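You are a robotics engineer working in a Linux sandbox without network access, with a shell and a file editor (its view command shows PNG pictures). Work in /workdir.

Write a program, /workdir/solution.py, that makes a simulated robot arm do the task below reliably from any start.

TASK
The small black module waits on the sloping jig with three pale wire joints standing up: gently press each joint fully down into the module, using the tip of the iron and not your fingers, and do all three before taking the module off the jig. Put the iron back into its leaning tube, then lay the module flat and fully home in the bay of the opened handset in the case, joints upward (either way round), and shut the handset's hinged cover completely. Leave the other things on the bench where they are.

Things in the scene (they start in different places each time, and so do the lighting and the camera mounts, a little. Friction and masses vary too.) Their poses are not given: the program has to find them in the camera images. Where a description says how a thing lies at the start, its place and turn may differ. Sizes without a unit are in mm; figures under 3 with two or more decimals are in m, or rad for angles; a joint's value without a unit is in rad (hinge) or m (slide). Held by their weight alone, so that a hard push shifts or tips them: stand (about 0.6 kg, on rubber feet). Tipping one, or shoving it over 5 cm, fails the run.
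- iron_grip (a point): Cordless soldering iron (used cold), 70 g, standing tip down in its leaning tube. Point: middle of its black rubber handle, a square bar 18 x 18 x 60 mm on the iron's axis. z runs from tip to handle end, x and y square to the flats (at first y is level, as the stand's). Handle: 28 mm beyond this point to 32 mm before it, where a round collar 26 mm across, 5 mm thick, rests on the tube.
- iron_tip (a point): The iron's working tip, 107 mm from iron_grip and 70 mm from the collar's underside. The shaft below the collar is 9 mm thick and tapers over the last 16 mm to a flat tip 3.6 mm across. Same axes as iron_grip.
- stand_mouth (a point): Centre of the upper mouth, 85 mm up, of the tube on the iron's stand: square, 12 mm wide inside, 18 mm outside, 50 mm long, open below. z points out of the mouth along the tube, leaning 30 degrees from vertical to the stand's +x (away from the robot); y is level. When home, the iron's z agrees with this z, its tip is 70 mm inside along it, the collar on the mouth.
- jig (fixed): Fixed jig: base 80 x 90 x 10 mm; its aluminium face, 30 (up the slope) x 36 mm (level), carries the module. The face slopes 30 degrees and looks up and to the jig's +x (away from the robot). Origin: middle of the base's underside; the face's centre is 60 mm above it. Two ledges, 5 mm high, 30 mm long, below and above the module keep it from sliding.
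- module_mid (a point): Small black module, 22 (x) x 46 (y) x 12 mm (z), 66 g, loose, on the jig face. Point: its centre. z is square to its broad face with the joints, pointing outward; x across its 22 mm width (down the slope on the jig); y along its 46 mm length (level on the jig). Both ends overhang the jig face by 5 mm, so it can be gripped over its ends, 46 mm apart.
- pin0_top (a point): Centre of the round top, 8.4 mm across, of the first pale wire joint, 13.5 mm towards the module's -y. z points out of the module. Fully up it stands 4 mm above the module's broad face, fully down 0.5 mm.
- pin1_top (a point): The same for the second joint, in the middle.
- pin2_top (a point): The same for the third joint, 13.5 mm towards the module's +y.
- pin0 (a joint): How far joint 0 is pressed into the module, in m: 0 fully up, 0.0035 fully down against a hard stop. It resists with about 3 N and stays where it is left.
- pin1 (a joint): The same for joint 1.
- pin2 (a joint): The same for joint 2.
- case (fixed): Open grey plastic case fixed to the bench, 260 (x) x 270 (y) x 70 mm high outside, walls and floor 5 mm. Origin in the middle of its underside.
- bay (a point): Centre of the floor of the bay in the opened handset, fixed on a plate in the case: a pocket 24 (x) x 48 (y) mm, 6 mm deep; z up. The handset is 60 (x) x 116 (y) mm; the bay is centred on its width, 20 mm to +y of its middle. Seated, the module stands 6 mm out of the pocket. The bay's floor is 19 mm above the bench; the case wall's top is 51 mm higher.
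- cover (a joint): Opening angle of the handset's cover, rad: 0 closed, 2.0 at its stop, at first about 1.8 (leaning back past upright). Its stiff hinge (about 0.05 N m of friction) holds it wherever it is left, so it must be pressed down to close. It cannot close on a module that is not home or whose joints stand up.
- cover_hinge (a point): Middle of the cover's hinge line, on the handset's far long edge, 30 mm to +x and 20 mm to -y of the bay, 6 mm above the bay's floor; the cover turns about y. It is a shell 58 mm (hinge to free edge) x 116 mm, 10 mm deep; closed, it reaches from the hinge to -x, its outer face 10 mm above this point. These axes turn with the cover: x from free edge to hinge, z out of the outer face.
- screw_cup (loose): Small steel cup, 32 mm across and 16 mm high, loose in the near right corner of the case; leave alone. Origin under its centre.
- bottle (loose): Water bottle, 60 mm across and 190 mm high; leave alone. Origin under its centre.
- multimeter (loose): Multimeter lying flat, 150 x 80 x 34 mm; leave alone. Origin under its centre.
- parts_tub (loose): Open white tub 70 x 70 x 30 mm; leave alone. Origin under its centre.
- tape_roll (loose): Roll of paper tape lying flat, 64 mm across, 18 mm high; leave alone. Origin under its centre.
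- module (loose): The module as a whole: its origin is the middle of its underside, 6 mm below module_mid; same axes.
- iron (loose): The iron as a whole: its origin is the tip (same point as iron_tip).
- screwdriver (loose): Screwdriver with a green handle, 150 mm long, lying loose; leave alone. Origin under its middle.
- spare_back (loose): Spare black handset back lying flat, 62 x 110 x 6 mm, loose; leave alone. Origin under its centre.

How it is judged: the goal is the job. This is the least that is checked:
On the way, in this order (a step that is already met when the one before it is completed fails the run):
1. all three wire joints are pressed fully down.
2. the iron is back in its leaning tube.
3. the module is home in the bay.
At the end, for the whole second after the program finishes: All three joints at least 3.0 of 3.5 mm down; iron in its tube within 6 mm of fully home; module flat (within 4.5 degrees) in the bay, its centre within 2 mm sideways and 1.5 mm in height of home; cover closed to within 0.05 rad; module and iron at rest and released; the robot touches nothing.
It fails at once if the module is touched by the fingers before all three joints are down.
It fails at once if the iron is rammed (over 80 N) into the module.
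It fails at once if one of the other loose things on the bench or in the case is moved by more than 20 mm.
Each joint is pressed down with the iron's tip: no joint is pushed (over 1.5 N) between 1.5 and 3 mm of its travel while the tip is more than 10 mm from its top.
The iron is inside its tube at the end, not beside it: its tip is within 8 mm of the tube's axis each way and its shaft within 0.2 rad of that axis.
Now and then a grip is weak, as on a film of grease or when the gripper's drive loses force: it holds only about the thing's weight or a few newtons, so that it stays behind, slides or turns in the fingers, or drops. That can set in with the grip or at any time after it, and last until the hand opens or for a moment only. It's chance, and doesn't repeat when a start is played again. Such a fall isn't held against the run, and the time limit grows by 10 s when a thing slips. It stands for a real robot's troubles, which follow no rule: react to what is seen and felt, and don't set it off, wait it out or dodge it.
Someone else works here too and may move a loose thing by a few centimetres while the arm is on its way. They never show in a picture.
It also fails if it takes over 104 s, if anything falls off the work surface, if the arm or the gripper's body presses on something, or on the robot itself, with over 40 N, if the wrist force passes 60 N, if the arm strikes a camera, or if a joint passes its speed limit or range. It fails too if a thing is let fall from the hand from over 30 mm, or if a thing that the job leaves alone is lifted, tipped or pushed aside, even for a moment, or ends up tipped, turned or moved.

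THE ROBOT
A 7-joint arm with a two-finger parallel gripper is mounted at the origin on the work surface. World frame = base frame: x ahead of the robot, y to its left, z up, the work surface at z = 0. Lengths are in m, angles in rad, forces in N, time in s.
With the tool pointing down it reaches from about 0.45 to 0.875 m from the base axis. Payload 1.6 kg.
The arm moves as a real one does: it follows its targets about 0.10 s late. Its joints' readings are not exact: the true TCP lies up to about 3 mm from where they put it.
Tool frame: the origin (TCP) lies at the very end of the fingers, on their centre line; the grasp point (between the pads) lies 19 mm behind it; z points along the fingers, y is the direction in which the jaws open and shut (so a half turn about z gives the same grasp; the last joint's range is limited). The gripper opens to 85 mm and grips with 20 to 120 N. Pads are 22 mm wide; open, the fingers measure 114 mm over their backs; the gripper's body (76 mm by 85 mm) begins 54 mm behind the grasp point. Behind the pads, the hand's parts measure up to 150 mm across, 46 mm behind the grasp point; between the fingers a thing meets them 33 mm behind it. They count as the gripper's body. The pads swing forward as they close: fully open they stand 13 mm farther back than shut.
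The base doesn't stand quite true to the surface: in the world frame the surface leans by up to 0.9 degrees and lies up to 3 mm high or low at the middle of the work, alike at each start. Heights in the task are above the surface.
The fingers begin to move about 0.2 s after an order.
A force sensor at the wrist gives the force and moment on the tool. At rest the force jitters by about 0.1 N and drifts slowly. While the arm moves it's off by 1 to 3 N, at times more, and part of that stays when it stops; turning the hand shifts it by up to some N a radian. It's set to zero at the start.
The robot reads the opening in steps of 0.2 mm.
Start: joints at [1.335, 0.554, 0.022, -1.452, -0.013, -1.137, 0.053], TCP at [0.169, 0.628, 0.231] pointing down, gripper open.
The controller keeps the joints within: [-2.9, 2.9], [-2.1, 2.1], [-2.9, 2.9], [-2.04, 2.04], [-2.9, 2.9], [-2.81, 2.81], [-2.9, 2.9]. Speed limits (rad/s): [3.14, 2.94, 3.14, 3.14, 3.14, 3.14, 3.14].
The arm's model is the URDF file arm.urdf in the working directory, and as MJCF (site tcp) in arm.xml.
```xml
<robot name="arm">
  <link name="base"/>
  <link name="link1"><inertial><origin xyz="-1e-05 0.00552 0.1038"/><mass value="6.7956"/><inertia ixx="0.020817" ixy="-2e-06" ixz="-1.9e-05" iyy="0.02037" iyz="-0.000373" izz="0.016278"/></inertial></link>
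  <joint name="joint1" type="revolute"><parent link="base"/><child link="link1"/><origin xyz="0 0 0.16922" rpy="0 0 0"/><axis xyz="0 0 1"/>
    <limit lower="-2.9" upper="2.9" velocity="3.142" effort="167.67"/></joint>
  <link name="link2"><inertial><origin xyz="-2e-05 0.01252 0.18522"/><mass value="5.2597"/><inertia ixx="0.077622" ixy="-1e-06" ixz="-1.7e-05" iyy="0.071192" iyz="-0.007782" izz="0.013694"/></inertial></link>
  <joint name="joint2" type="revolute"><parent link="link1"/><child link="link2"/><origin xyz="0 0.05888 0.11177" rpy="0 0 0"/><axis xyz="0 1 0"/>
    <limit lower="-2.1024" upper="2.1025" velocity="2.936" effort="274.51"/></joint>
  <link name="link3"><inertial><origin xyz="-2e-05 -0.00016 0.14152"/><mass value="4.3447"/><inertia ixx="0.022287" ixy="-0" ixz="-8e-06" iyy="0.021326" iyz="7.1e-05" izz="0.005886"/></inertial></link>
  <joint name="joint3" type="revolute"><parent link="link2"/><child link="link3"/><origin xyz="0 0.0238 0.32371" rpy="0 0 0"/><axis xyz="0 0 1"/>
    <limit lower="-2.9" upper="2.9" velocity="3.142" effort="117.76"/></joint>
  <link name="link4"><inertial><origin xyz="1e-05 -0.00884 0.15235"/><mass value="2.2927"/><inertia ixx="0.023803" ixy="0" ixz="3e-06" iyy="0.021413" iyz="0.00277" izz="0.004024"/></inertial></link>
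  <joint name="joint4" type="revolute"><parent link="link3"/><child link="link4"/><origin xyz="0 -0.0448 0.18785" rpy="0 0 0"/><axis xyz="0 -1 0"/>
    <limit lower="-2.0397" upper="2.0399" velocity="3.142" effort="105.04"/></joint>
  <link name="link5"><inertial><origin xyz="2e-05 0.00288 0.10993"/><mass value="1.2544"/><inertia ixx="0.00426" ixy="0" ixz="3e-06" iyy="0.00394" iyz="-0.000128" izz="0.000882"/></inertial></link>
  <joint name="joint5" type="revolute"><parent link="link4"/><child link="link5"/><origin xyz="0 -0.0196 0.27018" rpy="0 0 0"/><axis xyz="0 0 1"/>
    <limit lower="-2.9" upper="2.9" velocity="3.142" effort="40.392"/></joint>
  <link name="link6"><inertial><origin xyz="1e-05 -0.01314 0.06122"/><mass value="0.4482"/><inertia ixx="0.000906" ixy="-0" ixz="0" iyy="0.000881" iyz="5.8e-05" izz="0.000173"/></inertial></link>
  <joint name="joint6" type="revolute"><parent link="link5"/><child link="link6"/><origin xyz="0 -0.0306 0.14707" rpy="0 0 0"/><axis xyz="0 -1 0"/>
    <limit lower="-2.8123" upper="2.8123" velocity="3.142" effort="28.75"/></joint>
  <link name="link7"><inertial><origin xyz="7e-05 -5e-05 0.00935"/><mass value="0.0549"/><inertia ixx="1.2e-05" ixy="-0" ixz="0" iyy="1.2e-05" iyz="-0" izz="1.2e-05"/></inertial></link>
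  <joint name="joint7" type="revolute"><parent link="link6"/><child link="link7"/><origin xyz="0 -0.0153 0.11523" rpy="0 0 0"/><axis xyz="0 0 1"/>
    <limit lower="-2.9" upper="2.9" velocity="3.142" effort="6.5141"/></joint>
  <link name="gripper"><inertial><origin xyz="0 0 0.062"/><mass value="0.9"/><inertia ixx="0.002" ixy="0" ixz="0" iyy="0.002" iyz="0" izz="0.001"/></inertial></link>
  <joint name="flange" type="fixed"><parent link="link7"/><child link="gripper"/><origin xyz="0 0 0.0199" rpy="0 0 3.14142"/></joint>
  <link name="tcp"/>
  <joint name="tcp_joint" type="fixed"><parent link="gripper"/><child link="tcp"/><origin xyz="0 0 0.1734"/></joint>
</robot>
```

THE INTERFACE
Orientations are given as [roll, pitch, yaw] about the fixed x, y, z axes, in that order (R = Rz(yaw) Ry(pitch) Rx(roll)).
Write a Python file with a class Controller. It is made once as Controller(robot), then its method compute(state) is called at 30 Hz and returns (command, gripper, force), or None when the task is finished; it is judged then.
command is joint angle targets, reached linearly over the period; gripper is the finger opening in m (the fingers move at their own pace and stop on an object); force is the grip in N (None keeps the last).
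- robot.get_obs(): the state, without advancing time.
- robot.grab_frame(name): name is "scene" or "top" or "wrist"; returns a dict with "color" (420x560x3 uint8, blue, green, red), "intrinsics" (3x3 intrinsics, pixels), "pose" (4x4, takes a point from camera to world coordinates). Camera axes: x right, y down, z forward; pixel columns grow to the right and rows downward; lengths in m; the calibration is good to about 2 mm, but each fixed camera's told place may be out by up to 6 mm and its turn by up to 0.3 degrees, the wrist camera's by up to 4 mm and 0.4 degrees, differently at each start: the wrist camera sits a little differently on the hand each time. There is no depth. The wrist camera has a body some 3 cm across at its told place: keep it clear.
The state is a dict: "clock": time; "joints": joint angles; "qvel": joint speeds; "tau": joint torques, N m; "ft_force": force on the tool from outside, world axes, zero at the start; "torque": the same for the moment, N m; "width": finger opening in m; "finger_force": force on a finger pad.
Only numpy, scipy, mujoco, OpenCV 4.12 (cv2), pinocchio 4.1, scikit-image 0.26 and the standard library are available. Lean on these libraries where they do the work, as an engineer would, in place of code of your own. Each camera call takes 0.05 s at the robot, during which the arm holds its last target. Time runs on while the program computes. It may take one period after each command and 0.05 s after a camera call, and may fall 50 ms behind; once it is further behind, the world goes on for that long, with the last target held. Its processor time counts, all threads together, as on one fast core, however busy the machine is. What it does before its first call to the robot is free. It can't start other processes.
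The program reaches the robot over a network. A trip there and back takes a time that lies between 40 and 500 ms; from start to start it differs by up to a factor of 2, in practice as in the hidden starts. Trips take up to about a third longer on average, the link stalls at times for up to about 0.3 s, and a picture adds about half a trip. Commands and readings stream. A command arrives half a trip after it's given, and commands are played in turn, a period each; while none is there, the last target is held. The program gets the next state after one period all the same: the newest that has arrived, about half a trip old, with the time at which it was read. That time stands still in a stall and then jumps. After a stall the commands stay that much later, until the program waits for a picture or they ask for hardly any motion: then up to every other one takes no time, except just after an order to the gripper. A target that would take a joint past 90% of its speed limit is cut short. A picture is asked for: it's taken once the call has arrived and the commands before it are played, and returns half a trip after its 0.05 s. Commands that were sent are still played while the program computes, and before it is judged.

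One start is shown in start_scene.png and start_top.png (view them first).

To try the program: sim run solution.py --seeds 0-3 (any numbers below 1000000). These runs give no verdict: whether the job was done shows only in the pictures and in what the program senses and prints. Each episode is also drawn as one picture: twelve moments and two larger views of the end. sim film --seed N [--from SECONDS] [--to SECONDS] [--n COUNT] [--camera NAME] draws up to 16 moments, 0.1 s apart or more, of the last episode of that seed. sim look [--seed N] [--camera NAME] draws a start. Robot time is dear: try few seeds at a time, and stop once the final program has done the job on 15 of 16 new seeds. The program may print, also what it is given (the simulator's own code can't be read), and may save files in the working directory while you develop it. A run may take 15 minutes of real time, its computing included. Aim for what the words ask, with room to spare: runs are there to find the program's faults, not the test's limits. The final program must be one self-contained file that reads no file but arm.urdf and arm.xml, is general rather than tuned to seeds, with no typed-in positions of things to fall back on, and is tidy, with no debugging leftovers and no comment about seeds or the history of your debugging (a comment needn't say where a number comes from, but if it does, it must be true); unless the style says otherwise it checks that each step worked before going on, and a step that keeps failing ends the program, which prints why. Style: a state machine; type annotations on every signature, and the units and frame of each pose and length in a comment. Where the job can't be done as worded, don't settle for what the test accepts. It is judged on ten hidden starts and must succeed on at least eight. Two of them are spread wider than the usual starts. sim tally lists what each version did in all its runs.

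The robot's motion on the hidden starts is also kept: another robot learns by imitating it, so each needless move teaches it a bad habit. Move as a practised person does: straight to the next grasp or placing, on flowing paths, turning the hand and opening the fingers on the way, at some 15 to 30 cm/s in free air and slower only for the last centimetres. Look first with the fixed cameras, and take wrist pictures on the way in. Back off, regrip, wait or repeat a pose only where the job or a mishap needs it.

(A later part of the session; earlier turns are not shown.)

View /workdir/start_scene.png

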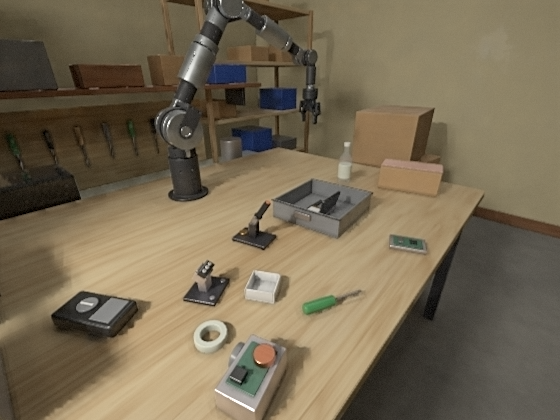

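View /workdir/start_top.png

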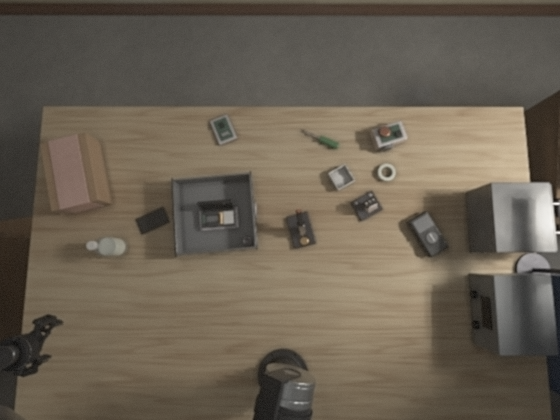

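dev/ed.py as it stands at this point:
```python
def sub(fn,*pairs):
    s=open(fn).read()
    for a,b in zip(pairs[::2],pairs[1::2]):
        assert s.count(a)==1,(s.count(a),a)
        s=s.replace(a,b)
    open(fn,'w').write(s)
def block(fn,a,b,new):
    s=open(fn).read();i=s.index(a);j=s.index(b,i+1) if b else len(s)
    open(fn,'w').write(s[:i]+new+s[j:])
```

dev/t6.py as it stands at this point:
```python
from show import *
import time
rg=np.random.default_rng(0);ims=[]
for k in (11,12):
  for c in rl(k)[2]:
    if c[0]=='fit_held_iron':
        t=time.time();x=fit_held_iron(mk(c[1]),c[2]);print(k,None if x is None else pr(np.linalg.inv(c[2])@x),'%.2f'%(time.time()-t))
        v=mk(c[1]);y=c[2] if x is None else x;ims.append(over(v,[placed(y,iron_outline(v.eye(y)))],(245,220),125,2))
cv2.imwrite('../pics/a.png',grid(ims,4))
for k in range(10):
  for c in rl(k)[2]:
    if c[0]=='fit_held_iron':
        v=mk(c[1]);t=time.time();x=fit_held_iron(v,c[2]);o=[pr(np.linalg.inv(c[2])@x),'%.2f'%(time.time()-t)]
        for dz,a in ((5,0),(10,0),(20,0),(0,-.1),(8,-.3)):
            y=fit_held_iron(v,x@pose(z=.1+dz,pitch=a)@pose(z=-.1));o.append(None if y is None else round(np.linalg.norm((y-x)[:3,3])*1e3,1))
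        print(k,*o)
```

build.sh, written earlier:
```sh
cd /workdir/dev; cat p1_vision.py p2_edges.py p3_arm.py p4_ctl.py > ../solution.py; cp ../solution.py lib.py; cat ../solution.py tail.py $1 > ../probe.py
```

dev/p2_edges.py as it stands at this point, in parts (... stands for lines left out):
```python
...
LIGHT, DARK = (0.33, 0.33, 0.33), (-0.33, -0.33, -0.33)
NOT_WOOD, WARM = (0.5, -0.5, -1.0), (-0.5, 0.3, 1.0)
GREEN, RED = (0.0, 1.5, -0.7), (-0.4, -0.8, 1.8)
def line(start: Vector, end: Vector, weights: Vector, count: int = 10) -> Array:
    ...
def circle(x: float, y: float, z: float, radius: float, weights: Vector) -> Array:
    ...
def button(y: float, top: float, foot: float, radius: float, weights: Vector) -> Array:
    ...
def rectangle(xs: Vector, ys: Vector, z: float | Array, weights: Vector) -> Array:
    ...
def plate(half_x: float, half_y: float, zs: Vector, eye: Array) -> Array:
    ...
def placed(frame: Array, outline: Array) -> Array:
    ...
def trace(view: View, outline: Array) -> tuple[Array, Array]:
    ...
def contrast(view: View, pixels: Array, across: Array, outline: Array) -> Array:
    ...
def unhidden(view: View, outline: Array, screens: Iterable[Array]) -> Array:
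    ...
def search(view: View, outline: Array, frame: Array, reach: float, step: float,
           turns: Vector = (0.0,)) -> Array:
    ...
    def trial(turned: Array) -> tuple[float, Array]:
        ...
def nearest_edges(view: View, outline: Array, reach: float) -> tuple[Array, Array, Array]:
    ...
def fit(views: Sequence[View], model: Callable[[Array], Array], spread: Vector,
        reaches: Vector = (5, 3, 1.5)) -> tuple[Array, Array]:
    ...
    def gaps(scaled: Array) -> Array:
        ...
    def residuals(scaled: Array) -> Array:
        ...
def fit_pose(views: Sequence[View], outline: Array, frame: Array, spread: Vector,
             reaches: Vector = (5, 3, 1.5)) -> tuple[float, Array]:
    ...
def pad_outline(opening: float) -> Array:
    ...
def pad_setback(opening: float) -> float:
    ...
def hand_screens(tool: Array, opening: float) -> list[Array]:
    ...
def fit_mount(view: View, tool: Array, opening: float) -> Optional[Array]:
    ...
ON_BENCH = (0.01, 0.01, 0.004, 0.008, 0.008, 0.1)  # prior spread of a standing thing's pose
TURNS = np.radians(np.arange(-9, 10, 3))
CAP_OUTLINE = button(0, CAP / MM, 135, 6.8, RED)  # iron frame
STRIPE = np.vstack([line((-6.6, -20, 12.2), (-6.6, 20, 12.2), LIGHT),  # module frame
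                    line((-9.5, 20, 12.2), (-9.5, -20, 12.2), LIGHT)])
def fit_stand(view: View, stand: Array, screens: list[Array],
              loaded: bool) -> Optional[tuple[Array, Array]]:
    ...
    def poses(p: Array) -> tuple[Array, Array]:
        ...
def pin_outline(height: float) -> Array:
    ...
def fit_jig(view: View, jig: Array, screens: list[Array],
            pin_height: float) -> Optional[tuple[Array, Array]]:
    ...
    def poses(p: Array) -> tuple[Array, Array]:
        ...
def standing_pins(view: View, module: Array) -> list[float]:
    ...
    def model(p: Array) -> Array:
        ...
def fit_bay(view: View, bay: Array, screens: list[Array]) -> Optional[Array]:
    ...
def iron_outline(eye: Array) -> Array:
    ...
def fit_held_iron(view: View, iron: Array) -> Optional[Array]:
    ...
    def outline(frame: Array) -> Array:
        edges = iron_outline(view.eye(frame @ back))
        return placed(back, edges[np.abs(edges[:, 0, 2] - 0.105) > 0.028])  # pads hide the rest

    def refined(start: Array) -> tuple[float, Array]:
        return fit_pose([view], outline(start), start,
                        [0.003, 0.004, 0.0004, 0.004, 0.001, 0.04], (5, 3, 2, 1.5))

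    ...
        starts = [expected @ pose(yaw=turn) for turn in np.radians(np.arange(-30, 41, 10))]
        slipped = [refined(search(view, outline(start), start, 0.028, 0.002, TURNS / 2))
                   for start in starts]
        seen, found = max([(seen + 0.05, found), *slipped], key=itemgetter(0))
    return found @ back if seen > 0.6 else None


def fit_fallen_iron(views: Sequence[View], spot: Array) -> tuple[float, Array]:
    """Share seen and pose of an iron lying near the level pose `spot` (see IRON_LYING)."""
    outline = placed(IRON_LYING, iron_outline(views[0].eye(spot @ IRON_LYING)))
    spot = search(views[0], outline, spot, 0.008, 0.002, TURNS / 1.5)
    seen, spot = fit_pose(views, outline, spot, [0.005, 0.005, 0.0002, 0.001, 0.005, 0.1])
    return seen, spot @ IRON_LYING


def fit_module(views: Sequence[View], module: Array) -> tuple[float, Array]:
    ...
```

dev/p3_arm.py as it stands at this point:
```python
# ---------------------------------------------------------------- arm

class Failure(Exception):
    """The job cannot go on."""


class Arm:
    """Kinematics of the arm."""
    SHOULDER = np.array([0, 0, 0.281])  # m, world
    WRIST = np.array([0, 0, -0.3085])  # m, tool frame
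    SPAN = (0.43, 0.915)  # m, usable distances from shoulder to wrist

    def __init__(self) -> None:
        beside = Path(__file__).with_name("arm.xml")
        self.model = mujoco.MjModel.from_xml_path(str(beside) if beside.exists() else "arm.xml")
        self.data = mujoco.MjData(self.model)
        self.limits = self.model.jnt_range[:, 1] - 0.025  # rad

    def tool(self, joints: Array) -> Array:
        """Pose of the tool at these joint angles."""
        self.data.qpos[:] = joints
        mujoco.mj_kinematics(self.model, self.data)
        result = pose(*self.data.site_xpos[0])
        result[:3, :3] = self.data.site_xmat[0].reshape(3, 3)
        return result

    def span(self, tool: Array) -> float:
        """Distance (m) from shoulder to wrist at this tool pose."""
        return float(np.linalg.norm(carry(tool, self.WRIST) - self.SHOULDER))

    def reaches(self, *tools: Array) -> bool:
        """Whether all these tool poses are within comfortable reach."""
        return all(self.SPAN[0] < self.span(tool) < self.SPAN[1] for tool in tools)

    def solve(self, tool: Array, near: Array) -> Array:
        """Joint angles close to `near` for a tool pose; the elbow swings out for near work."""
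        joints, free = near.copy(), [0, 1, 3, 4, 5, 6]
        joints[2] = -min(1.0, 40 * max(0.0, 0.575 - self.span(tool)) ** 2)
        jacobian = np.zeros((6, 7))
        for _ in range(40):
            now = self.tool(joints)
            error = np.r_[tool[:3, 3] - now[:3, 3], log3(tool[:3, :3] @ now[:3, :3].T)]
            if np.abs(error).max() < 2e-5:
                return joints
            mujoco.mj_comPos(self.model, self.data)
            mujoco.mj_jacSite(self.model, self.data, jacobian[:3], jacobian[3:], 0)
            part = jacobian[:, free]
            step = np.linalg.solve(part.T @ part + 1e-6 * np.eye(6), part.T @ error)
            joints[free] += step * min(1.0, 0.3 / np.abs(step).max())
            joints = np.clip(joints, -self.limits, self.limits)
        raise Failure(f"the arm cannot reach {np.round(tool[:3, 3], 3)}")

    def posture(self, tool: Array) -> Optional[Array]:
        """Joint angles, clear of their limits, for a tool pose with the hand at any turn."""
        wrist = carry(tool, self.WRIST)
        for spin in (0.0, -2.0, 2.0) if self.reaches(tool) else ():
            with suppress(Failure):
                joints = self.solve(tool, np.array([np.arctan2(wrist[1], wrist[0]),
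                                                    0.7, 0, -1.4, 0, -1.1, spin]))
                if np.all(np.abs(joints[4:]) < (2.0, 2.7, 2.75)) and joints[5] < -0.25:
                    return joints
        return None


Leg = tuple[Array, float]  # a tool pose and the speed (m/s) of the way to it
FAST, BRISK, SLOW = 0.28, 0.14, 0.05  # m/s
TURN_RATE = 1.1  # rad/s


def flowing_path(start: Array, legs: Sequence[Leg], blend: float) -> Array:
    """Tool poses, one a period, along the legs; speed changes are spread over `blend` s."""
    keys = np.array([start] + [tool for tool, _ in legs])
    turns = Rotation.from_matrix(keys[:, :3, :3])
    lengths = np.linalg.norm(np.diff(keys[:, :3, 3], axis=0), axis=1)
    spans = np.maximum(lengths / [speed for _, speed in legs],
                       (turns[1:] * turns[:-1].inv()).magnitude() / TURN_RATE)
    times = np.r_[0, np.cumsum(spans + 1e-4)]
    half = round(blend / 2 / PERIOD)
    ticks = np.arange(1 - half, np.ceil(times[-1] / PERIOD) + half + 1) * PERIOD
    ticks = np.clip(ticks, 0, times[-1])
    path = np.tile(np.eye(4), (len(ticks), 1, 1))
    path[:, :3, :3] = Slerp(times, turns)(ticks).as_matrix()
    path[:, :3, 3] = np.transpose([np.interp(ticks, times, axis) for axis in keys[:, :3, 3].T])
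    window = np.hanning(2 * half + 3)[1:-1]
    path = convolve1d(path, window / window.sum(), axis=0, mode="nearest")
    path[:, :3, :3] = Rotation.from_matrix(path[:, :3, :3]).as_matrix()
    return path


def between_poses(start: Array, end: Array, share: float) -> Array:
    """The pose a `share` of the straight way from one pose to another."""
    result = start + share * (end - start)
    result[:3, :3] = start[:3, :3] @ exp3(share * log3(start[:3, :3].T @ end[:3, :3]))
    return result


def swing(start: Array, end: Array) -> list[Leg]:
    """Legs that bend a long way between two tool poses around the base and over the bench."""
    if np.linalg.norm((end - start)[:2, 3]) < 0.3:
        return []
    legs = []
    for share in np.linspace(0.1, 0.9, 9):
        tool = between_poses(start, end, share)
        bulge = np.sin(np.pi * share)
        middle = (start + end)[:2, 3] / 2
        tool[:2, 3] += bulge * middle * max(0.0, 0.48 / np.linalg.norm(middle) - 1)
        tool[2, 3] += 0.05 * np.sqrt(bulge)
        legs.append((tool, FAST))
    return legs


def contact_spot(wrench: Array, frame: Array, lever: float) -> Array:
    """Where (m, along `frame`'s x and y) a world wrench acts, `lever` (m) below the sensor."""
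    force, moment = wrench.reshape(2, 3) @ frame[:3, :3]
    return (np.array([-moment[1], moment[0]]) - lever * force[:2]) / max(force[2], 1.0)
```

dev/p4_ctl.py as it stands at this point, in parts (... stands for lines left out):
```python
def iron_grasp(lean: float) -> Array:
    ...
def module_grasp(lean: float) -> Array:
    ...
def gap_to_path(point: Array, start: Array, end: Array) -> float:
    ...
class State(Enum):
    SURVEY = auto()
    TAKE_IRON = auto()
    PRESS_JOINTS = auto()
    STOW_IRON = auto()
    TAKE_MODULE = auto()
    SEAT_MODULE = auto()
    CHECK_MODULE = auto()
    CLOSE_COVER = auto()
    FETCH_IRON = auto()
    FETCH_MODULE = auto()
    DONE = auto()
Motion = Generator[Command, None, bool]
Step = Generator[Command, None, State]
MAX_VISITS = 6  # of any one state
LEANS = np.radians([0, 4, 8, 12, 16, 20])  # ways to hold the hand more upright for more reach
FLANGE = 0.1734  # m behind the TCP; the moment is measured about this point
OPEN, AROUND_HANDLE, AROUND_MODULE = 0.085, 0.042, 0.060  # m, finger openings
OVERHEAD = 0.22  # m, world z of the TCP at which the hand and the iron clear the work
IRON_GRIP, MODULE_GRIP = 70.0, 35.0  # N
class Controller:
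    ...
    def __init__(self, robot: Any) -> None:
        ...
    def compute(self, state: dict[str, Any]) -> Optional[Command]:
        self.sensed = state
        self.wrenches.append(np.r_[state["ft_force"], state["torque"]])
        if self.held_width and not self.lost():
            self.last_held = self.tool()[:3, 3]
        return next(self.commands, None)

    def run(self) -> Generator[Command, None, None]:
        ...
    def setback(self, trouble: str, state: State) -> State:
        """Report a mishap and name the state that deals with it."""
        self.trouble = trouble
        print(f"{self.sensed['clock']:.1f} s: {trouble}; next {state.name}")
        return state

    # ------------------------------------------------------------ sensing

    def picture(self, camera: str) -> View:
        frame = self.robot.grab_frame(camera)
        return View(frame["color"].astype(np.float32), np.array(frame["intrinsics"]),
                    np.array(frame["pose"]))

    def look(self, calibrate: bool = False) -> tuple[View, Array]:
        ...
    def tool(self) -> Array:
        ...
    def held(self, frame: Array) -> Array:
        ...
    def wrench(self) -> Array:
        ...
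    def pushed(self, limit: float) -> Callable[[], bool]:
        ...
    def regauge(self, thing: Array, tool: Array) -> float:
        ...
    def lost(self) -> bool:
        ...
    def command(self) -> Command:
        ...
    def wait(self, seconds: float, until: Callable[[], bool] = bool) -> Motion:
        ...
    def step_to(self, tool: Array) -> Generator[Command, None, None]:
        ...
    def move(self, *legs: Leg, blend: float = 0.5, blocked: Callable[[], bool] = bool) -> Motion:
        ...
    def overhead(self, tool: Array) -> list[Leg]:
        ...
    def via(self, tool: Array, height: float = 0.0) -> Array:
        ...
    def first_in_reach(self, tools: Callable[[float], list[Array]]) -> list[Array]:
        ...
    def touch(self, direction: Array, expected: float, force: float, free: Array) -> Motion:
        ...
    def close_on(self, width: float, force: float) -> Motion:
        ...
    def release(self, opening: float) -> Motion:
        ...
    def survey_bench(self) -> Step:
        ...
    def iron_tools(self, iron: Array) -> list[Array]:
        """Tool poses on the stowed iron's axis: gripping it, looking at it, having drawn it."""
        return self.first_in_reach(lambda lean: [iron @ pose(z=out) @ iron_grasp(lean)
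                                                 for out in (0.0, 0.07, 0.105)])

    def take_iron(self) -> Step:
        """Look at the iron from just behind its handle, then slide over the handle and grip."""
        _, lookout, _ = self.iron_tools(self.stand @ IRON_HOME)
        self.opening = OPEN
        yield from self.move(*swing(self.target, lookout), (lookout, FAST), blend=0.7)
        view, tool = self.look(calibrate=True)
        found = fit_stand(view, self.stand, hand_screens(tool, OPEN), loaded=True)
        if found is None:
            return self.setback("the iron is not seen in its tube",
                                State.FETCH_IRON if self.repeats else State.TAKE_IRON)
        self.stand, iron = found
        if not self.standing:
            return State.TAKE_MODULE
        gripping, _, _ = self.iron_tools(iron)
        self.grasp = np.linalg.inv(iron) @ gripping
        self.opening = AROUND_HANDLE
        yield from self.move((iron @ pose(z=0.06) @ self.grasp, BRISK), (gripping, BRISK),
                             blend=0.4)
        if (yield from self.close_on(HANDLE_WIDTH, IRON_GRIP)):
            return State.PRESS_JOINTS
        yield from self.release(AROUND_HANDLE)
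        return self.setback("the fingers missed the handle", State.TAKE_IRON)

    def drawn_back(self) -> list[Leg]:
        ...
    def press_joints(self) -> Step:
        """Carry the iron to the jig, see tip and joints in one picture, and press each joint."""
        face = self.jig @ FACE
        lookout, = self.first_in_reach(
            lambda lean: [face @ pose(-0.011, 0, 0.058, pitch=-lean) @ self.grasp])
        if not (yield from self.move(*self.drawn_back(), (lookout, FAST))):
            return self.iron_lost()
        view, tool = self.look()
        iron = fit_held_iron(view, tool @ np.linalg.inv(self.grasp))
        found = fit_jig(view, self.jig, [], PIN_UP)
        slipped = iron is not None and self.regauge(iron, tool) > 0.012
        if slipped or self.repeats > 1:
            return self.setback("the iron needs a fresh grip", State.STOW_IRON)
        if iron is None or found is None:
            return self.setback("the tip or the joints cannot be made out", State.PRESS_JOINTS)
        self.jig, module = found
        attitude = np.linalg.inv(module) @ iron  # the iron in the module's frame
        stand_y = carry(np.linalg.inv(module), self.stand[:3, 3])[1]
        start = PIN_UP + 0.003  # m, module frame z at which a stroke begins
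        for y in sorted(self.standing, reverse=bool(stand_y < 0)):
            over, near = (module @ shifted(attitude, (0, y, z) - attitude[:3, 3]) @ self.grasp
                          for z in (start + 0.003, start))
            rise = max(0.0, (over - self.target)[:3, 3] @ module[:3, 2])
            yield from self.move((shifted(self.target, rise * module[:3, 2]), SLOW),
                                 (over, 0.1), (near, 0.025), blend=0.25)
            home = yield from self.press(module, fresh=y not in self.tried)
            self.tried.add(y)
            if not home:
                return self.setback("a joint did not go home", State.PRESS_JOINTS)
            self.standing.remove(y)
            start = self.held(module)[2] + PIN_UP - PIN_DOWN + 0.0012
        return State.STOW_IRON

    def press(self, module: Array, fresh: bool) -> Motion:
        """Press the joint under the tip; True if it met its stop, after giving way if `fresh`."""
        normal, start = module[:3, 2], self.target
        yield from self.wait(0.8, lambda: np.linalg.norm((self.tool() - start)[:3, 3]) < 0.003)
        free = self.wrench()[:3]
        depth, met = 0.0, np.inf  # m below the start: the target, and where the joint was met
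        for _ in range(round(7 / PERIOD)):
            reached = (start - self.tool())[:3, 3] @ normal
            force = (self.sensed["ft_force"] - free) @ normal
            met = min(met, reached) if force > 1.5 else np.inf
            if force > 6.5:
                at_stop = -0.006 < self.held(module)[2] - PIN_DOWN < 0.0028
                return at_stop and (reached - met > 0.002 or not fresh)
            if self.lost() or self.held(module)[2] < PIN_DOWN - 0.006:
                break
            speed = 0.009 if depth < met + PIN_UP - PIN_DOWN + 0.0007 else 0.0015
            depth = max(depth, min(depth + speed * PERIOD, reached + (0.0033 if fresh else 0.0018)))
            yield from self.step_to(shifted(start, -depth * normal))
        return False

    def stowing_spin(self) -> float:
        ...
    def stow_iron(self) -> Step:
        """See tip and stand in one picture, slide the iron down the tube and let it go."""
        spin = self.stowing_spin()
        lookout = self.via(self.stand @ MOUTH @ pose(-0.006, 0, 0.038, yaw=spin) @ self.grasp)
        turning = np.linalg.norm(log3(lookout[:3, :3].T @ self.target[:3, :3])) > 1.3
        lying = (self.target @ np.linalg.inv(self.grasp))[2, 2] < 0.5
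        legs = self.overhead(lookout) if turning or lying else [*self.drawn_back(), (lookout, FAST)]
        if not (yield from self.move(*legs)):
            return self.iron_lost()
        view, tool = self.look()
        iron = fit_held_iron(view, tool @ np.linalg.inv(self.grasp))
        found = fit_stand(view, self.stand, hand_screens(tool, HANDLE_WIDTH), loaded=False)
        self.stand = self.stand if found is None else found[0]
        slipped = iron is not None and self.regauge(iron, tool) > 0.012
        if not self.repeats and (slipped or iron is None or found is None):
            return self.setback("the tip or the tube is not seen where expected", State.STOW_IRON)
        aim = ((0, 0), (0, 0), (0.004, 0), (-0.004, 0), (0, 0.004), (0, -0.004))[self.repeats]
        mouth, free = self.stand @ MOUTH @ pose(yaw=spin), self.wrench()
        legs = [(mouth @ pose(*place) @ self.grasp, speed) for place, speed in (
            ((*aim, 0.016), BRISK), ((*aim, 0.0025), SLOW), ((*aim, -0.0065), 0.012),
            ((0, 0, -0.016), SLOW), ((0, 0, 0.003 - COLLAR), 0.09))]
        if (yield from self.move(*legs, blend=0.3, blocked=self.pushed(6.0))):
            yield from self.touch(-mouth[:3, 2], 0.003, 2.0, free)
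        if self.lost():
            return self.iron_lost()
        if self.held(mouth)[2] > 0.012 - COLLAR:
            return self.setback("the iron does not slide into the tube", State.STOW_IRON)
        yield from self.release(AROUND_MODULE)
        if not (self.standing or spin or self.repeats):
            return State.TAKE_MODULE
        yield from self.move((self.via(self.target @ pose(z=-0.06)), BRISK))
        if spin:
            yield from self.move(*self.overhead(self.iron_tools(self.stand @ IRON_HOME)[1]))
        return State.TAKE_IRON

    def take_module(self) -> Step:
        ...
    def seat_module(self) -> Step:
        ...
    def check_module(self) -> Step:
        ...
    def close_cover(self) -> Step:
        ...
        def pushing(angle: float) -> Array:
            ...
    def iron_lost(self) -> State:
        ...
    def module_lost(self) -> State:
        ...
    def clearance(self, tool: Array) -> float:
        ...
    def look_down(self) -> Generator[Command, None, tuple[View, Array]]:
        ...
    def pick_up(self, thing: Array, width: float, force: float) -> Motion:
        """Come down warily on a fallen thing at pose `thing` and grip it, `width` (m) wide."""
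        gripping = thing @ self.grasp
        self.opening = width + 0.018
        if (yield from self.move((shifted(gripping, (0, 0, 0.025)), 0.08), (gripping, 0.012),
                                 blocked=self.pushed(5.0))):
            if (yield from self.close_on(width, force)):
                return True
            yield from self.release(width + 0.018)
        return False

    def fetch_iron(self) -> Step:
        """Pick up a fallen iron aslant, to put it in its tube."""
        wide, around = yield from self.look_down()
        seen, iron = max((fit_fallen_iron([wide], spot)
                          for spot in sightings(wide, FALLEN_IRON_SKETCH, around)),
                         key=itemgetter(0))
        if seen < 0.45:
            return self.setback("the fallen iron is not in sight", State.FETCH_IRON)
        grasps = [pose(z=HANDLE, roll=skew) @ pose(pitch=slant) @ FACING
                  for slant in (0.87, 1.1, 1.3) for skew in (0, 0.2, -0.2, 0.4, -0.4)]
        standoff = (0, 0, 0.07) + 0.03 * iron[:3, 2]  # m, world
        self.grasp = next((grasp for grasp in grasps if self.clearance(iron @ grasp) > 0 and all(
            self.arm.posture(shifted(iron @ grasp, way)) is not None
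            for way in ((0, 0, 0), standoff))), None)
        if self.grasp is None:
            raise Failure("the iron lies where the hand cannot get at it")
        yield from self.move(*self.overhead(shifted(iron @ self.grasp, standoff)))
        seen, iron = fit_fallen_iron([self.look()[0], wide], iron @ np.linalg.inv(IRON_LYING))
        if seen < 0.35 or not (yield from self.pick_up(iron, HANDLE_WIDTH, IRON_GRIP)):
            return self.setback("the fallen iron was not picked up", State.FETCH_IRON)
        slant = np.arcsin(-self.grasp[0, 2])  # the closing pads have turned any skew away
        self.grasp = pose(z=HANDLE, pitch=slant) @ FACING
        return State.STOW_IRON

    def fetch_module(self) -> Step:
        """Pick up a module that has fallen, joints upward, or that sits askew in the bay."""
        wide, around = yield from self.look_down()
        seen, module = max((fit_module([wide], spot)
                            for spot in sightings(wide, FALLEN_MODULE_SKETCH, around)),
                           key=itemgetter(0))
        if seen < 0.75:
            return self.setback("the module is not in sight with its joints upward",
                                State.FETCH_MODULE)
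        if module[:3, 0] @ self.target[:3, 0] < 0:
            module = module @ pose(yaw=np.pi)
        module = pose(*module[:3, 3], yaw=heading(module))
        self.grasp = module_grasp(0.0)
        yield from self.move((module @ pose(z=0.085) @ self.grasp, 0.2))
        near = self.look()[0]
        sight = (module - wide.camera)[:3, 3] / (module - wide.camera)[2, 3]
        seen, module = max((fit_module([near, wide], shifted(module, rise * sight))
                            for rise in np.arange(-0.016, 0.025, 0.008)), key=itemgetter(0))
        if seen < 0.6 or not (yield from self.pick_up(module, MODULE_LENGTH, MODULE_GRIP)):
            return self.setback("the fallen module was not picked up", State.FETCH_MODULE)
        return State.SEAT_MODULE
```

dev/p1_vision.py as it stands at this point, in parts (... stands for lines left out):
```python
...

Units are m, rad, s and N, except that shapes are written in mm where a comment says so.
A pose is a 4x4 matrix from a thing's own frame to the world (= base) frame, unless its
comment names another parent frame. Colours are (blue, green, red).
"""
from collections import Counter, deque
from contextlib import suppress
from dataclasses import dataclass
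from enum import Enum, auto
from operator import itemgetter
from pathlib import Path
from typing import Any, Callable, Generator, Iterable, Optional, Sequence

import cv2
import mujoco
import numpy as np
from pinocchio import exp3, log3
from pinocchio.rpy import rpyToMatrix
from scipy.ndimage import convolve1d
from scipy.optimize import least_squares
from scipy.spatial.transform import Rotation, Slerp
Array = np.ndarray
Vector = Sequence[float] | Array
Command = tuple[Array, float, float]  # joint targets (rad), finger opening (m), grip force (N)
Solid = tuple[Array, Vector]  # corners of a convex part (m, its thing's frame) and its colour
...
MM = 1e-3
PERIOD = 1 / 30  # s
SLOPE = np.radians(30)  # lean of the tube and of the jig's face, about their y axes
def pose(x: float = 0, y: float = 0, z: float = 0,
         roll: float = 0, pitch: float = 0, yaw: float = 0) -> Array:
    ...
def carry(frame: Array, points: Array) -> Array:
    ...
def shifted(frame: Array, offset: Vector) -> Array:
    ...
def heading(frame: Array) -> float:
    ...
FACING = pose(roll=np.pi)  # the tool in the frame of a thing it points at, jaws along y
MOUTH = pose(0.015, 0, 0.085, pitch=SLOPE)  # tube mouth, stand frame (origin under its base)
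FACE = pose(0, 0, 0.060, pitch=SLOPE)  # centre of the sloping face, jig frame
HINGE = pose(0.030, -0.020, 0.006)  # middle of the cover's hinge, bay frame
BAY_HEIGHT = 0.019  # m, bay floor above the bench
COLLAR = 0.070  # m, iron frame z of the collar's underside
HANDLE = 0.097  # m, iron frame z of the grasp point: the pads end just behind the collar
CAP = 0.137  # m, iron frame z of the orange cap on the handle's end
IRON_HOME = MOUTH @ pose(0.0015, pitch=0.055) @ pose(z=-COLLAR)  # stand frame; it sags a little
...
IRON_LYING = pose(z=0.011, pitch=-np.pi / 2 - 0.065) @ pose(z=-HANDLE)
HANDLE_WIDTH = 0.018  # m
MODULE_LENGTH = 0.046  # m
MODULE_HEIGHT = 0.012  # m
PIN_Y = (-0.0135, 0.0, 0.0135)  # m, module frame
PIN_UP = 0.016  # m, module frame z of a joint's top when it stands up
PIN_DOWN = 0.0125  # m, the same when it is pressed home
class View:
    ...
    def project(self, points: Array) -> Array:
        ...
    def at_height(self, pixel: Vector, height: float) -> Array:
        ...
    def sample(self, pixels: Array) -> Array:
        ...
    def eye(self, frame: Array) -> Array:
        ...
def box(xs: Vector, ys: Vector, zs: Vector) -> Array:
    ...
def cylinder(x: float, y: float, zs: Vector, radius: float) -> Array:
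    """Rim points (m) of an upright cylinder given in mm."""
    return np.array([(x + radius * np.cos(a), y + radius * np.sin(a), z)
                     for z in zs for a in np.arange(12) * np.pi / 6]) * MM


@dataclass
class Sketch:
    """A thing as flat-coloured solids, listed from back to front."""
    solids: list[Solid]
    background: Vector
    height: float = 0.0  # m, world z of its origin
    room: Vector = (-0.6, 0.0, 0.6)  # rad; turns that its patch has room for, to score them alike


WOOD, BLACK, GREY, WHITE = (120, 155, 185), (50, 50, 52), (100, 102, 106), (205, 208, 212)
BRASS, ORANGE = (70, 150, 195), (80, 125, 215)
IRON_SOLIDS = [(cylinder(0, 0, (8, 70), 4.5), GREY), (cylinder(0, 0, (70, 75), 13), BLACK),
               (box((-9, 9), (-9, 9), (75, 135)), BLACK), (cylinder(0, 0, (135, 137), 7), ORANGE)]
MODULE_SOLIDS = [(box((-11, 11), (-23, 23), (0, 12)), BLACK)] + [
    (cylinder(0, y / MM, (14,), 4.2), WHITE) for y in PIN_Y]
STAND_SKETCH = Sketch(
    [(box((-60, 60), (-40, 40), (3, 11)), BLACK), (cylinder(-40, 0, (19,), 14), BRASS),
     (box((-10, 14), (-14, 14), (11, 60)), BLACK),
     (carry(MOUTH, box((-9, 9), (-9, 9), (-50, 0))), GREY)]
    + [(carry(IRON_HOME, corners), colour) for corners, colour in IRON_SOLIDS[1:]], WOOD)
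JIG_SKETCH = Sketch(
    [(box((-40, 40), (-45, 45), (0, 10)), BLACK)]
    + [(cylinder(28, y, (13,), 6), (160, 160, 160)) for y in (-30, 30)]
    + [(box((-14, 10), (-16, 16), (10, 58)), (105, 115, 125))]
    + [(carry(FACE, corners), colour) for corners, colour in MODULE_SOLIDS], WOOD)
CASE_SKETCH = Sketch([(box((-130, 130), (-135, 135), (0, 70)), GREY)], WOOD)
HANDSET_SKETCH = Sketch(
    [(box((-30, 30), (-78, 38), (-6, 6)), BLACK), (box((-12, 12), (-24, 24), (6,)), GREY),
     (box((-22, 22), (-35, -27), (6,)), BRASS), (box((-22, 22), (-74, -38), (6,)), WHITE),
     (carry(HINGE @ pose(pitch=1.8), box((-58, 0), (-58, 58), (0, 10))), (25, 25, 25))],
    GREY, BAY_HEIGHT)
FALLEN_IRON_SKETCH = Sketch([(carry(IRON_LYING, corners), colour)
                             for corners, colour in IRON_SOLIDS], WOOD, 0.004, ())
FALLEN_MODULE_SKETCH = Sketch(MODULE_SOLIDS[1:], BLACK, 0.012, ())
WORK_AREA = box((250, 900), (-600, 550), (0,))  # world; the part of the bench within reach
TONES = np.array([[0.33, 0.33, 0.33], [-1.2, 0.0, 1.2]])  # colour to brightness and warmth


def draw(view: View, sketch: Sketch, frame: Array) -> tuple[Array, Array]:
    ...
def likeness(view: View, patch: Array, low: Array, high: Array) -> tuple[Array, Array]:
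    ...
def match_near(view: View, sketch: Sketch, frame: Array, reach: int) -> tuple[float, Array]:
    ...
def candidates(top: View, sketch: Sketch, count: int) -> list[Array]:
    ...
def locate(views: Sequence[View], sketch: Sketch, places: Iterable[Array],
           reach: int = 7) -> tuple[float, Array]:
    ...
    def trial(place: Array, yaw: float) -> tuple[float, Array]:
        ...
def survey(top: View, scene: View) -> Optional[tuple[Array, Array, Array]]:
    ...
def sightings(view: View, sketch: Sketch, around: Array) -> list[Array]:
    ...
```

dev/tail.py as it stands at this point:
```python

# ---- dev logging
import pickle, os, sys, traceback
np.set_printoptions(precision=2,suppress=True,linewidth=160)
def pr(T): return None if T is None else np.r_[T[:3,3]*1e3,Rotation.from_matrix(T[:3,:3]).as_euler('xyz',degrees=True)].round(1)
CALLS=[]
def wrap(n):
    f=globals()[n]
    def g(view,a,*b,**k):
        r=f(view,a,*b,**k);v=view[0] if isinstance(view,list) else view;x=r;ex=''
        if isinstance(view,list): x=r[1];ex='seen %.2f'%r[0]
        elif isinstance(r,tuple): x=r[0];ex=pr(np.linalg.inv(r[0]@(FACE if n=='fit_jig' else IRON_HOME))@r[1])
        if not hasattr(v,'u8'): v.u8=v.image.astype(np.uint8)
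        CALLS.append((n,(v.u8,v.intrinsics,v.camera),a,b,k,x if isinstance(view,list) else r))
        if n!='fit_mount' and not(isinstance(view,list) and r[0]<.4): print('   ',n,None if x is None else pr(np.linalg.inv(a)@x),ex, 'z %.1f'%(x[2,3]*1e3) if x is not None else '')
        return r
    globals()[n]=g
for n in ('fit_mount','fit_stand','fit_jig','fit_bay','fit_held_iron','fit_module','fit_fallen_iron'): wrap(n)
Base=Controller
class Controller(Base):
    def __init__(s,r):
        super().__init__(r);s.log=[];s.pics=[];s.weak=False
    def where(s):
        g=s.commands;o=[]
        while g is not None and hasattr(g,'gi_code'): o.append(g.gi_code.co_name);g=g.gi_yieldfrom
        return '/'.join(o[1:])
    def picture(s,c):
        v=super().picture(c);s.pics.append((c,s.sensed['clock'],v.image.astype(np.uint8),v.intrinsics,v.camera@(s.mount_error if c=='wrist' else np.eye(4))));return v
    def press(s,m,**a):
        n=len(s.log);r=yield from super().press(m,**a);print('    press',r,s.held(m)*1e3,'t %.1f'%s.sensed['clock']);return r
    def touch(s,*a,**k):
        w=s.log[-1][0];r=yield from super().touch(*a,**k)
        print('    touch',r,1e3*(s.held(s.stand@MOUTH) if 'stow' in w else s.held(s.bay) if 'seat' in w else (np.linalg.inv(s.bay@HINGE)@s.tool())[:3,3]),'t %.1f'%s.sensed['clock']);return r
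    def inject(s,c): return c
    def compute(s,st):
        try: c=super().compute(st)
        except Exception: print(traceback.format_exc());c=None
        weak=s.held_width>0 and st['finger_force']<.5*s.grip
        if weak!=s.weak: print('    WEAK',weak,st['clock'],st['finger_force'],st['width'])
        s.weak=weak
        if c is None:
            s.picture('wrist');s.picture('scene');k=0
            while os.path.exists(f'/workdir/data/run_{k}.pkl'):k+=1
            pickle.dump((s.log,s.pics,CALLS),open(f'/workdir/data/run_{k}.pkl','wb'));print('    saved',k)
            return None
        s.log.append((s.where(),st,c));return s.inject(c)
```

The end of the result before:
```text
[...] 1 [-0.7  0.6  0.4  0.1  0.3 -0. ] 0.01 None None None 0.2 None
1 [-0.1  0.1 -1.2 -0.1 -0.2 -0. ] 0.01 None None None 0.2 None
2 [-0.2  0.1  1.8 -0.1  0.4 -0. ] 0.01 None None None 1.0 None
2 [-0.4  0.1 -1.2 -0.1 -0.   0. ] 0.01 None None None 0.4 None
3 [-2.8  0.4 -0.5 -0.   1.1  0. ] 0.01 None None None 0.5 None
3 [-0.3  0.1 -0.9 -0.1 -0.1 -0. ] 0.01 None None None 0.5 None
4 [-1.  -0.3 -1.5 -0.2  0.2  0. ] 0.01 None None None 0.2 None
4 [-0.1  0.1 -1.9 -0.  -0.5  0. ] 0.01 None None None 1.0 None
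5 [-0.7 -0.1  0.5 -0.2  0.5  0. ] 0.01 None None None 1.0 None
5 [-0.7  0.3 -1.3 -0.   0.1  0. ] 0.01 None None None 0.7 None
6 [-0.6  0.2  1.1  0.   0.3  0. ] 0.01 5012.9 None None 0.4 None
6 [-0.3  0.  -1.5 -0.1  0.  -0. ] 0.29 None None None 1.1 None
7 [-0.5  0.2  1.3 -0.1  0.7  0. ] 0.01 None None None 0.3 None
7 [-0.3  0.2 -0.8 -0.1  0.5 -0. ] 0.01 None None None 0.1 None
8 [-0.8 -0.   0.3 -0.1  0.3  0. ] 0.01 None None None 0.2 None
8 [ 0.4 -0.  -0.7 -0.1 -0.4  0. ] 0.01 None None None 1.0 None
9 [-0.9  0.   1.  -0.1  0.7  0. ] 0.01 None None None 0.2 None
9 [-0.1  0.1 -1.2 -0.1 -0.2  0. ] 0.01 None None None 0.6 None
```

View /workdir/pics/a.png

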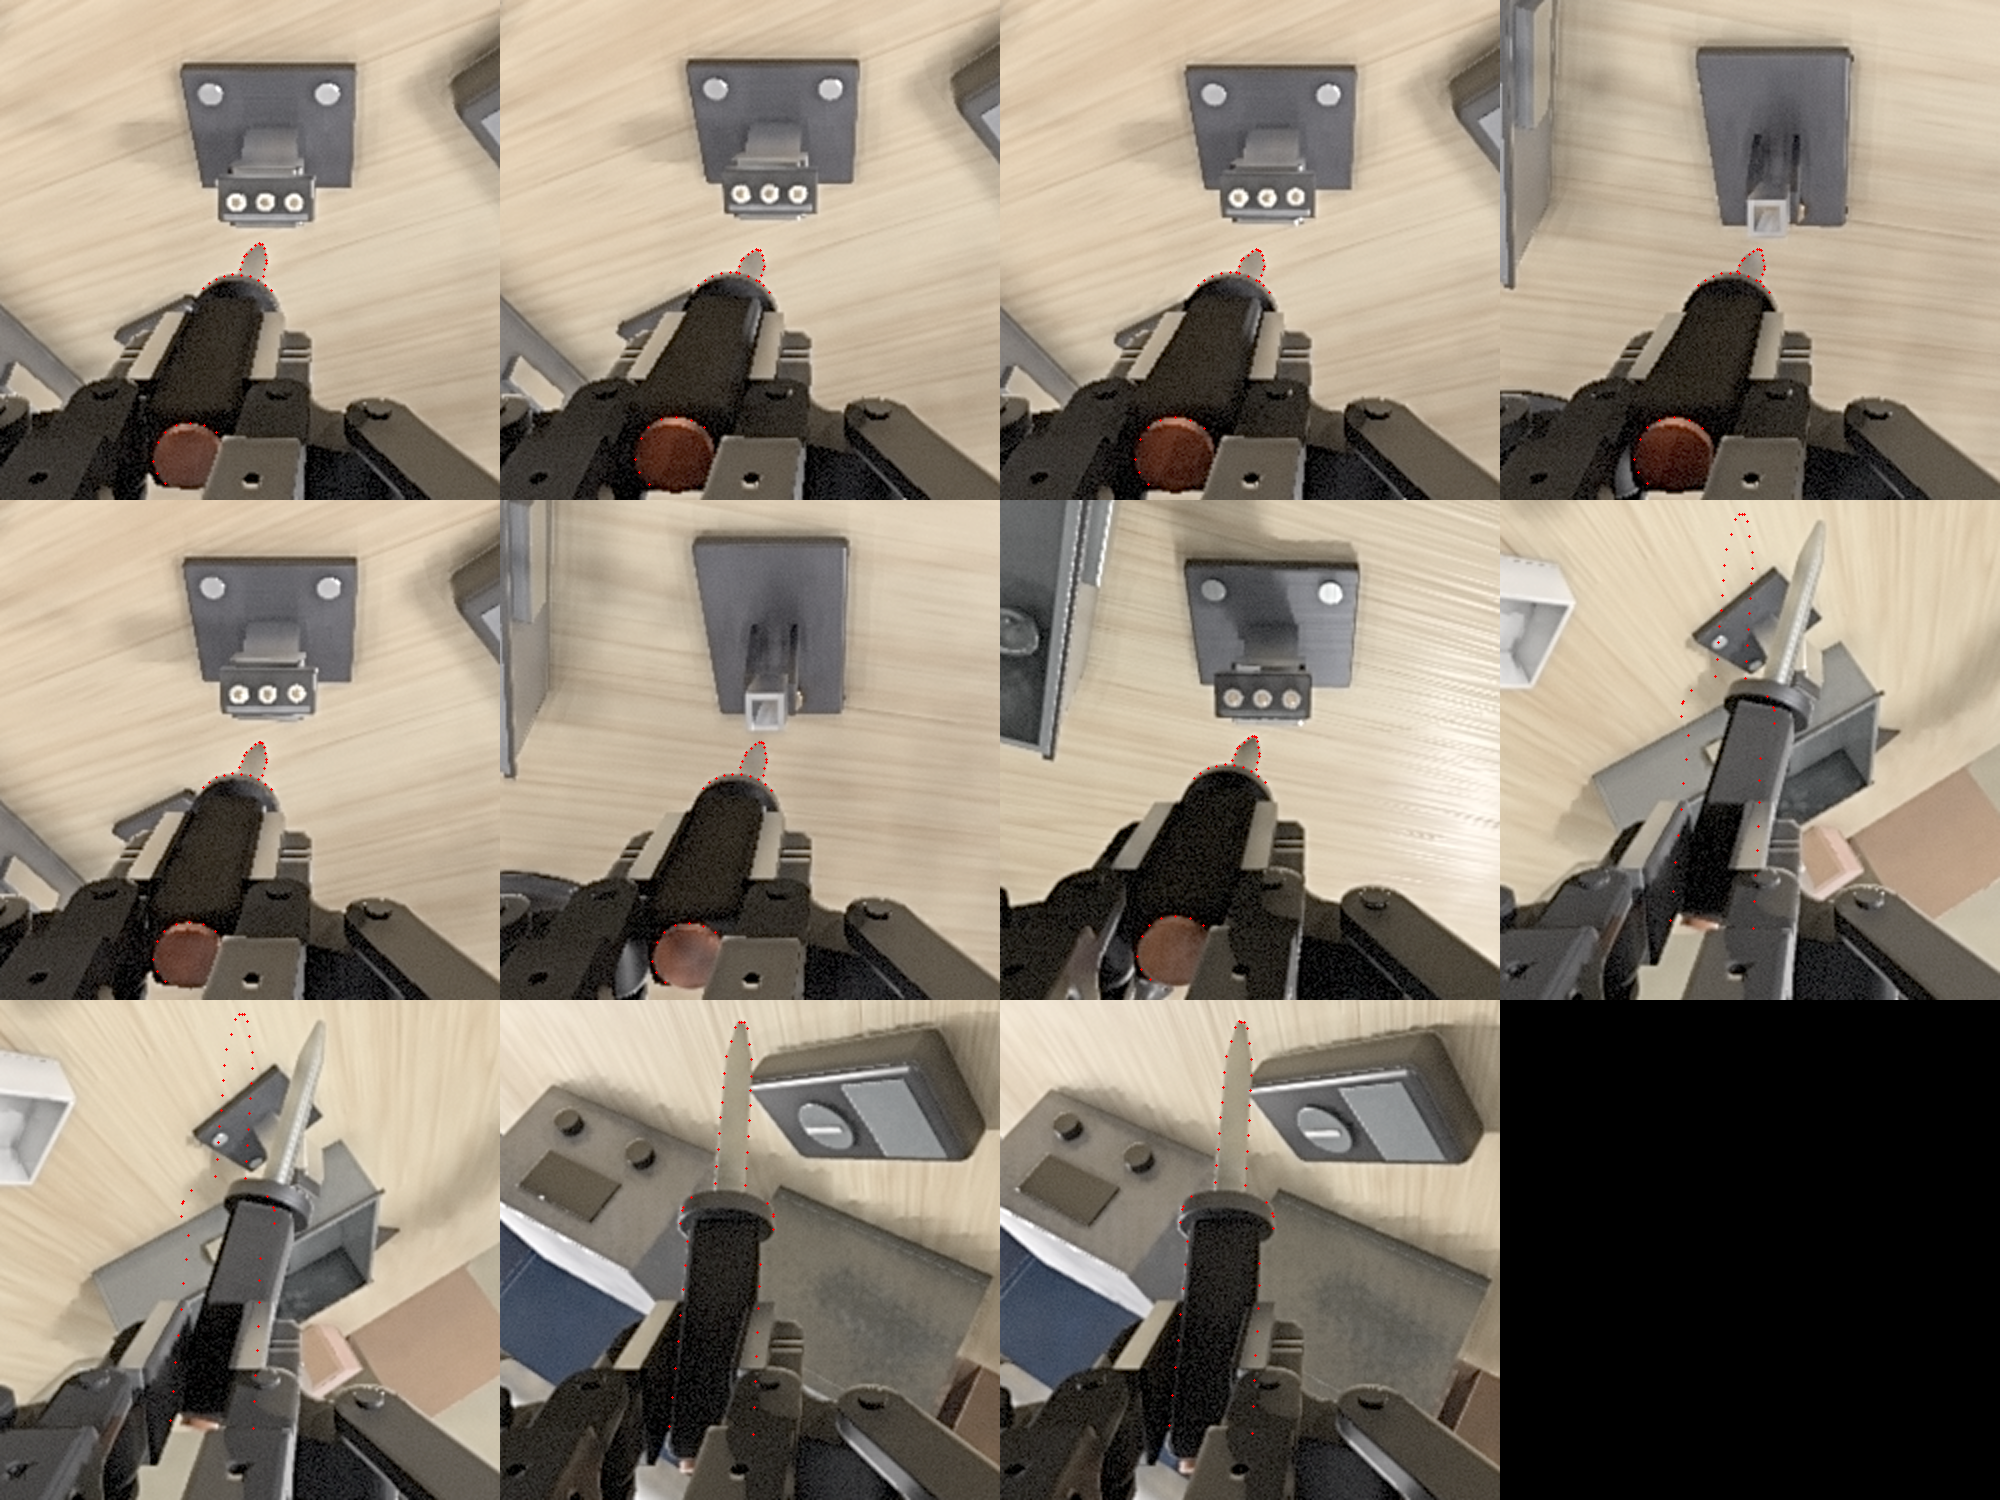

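```bash
cd /workdir/dev; export OMP_NUM_THREADS=1 OPENBLAS_NUM_THREADS=1; python - <<'E'
from ed import *
sub('p2_edges.py',"[0.003, 0.004, 0.0004, 0.004, 0.001, 0.04]","[0.003, 0.004, 0.0004, 0.008, 0.001, 0.04]")
sub('p3_arm.py','''        """Joint angles close to `near` for a tool pose; the elbow swings out for near work."""
''','''        """Joint angles close to `near` for a tool pose.

        The elbow swings out for work close to the base and when the last joint nears its limit.
        """
''',"        joints[2] = -min(1.0, 40 * max(0.0, 0.575 - self.span(tool)) ** 2)\n","        elbow = -min(1.0, 40 * max(0.0, 0.575 - self.span(tool)) ** 2)\n",
"            now = self.tool(joints)\n","            strain = joints[6] - np.clip(joints[6], -2.2, 2.2)\n            joints[2] = elbow - 1.5 * strain\n            now = self.tool(joints)\n",
"            part = jacobian[:, free]\n","            part = jacobian[:, free]\n            part[:, -1] -= 1.5 * bool(strain) * jacobian[:, 2]\n","(2.0, 2.7, 2.75)","(2.0, 2.7, 2.8)")
f='p4_ctl.py'
sub(f,"(0.0, 0.07, 0.105)","(0.0, 0.08, 0.105)","iron @ pose(z=0.06) @ self.grasp","iron @ pose(z=0.068) @ self.grasp",
'''        frame = self.robot.grab_frame(camera)
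''','''        frame = self.robot.grab_frame(camera)
        self.wrenches.clear()
        self.sense(self.robot.get_obs())
''','''        self.sensed = state
        self.wrenches.append(np.r_[state["ft_force"], state["torque"]])
        if self.held_width and not self.lost():
            self.last_held = self.tool()[:3, 3]
''','''        self.sense(state)
''','''    def picture(self''','''    def sense(self, state: dict[str, Any]) -> None:
        self.sensed = state
        self.wrenches.append(np.r_[state["ft_force"], state["torque"]])
        if self.held_width and not self.lost():
            self.last_held = self.tool()[:3, 3]

    def picture(self''',
'''                at_stop = -0.006 < self.held(module)[2] - PIN_DOWN < 0.0028
                return at_stop and (reached - met > 0.002 or not fresh)
''','''                return reached - met > 0.002 or not fresh
''',"PIN_DOWN - 0.006:","PIN_DOWN - 0.008:","> 0.012 - COLLAR","> 0.007 - COLLAR",
'''        found = fit_jig(view, self.jig, [], PIN_UP)
''','''        found = fit_jig(view, self.jig, [], PIN_UP)
        if self.lost():
            return self.iron_lost()
''',"self.target @ pose(z=-0.06)), BRISK))\n        if spin","self.target @ pose(z=-0.075)), BRISK))\n        if spin")
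block(f,"        seen, iron = max((fit_fallen_iron","    def fetch_module",'''        sketch = replace(FALLEN_IRON_SKETCH, height=self.stand[2, 3] - MM)
        seen, iron = max((fit_fallen_iron([wide], spot) for spot in sightings(wide, sketch, around)),
                         key=itemgetter(0))
        if seen < 0.45:
            return self.setback("the fallen iron is not in sight", State.FETCH_IRON)
        standoff = (0, 0, 0.07) + 0.02 * iron[:3, 2]  # m, world
        for slant in (0.87, 1.0, 1.15, 1.3, 1.45):
            self.grasp = pose(-MM, 0, HANDLE - 0.005, pitch=slant) @ FACING
            tools = iron @ self.grasp, shifted(iron @ self.grasp, standoff)
            if self.clearance(tools[0]) > 0 and all(self.arm.posture(t) is not None for t in tools):
                break
        else:
            raise Failure("the iron lies where the hand cannot get at it")
        yield from self.move(*self.overhead(tools[1]))
        seen, iron = fit_fallen_iron([self.look()[0]], iron @ np.linalg.inv(IRON_LYING))
        if seen < 0.35 or not (yield from self.pick_up(iron, HANDLE_WIDTH, IRON_GRIP)):
            return self.setback("the fallen iron was not picked up", State.FETCH_IRON)
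        return State.STOW_IRON

''')
s=open(f).read().replace("fit_fallen_iron([wide], spot)","fit_fallen_iron(wide, spot)").replace("fit_fallen_iron([self.look()[0]],","fit_fallen_iron(self.look()[0],").replace("width + 0.018","width + 0.014");open(f,'w').write(s)
sub('p2_edges.py',"def fit_fallen_iron(views: Sequence[View],","def fit_fallen_iron(view: View,","iron_outline(views[0].eye(","iron_outline(view.eye(","search(views[0], outline, spot","search(view, outline, spot","fit_pose(views, outline, spot","fit_pose([view], outline, spot")
sub('p1_vision.py',"import dataclass","import dataclass, replace","WOOD, 0.004, ())","WOOD, room=())")
s=open('tail.py').read().replace("v=view[0] if isinstance(view,list) else view;","v=view[0] if type(view)==list else view;").replace("isinstance(view,list)","n in('fit_module','fit_fallen_iron')").replace("r[0]<.4","r[0]<.7");open('tail.py','w').write(s)
E
sh build.sh; sed -i 's/z=.1+dz,/z=.1+dz*MM,/' t6.py; python t6.py | tail -20 | cut -c35-; python -c "
from lib import *
a=Arm()
for r in (.42,.5,.6,.7,.8):
  print(r,[next((s for s in (.87,1,1.15,1.3,1.45) if a.posture(pose(r,0,0,yaw=y)@IRON_LYING@pose(z=.092,pitch=s)@FACING) is not None),None) for y in np.radians([0,45,90,135,160,170,180,190,200,225,270,315])])
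"
```

```text
0.01 0.2 0.2 0.2 0.2 0.2
0.01 0.1 0.4 0.4 0.5 0.3
0.01 0.1 0.3 0.3 0.2 0.2
0.01 0.3 0.3 0.6 0.3 0.4
0.01 0.2 0.8 0.2 0.7 0.8
0.01 0.1 0.2 0.5 0.5 0.5
0.01 0.3 0.2 0.3 0.6 0.6
0.01 0.7 0.6 0.6 0.5 0.5
0.01 4.2 0.4 0.4 0.4 0.7
0.01 0.2 0.9 0.9 0.8 0.8
0.01 0.2 0.8 0.9 1.5 0.7
0.01 0.2 0.4 0.2 0.7 0.4
0.01 0.6 3.3 0.2 0.2 0.2
0.29 0.3 0.6 0.6 1.2 1.9
0.01 0.1 0.3 0.1 0.3 0.1
0.01 0.2 0.0 0.0 0.2 0.1
0.01 0.1 0.1 0.1 0.1 0.3
0.01 0.4 0.5 0.9 0.7 0.2
0.01 0.1 0.2 0.2 0.5 0.2
0.01 0.3 0.4 0.1 0.2 0.3
Traceback (most recent call last):
  File "<string>", line 3, in <module>
    a=Arm()
  File "/workdir/dev/lib.py", line 601, in __init__
    self.model = mujoco.MjModel.from_xml_path(str(beside) if beside.exists() else "arm.xml")
                 ~~~~~~~~~~~~~~~~~~~~~~~~~~~~^^^^^^^^^^^^^^^^^^^^^^^^^^^^^^^^^^^^^^^^^^^^^^^
ValueError: ParseXML: Error opening file 'arm.xml'
```

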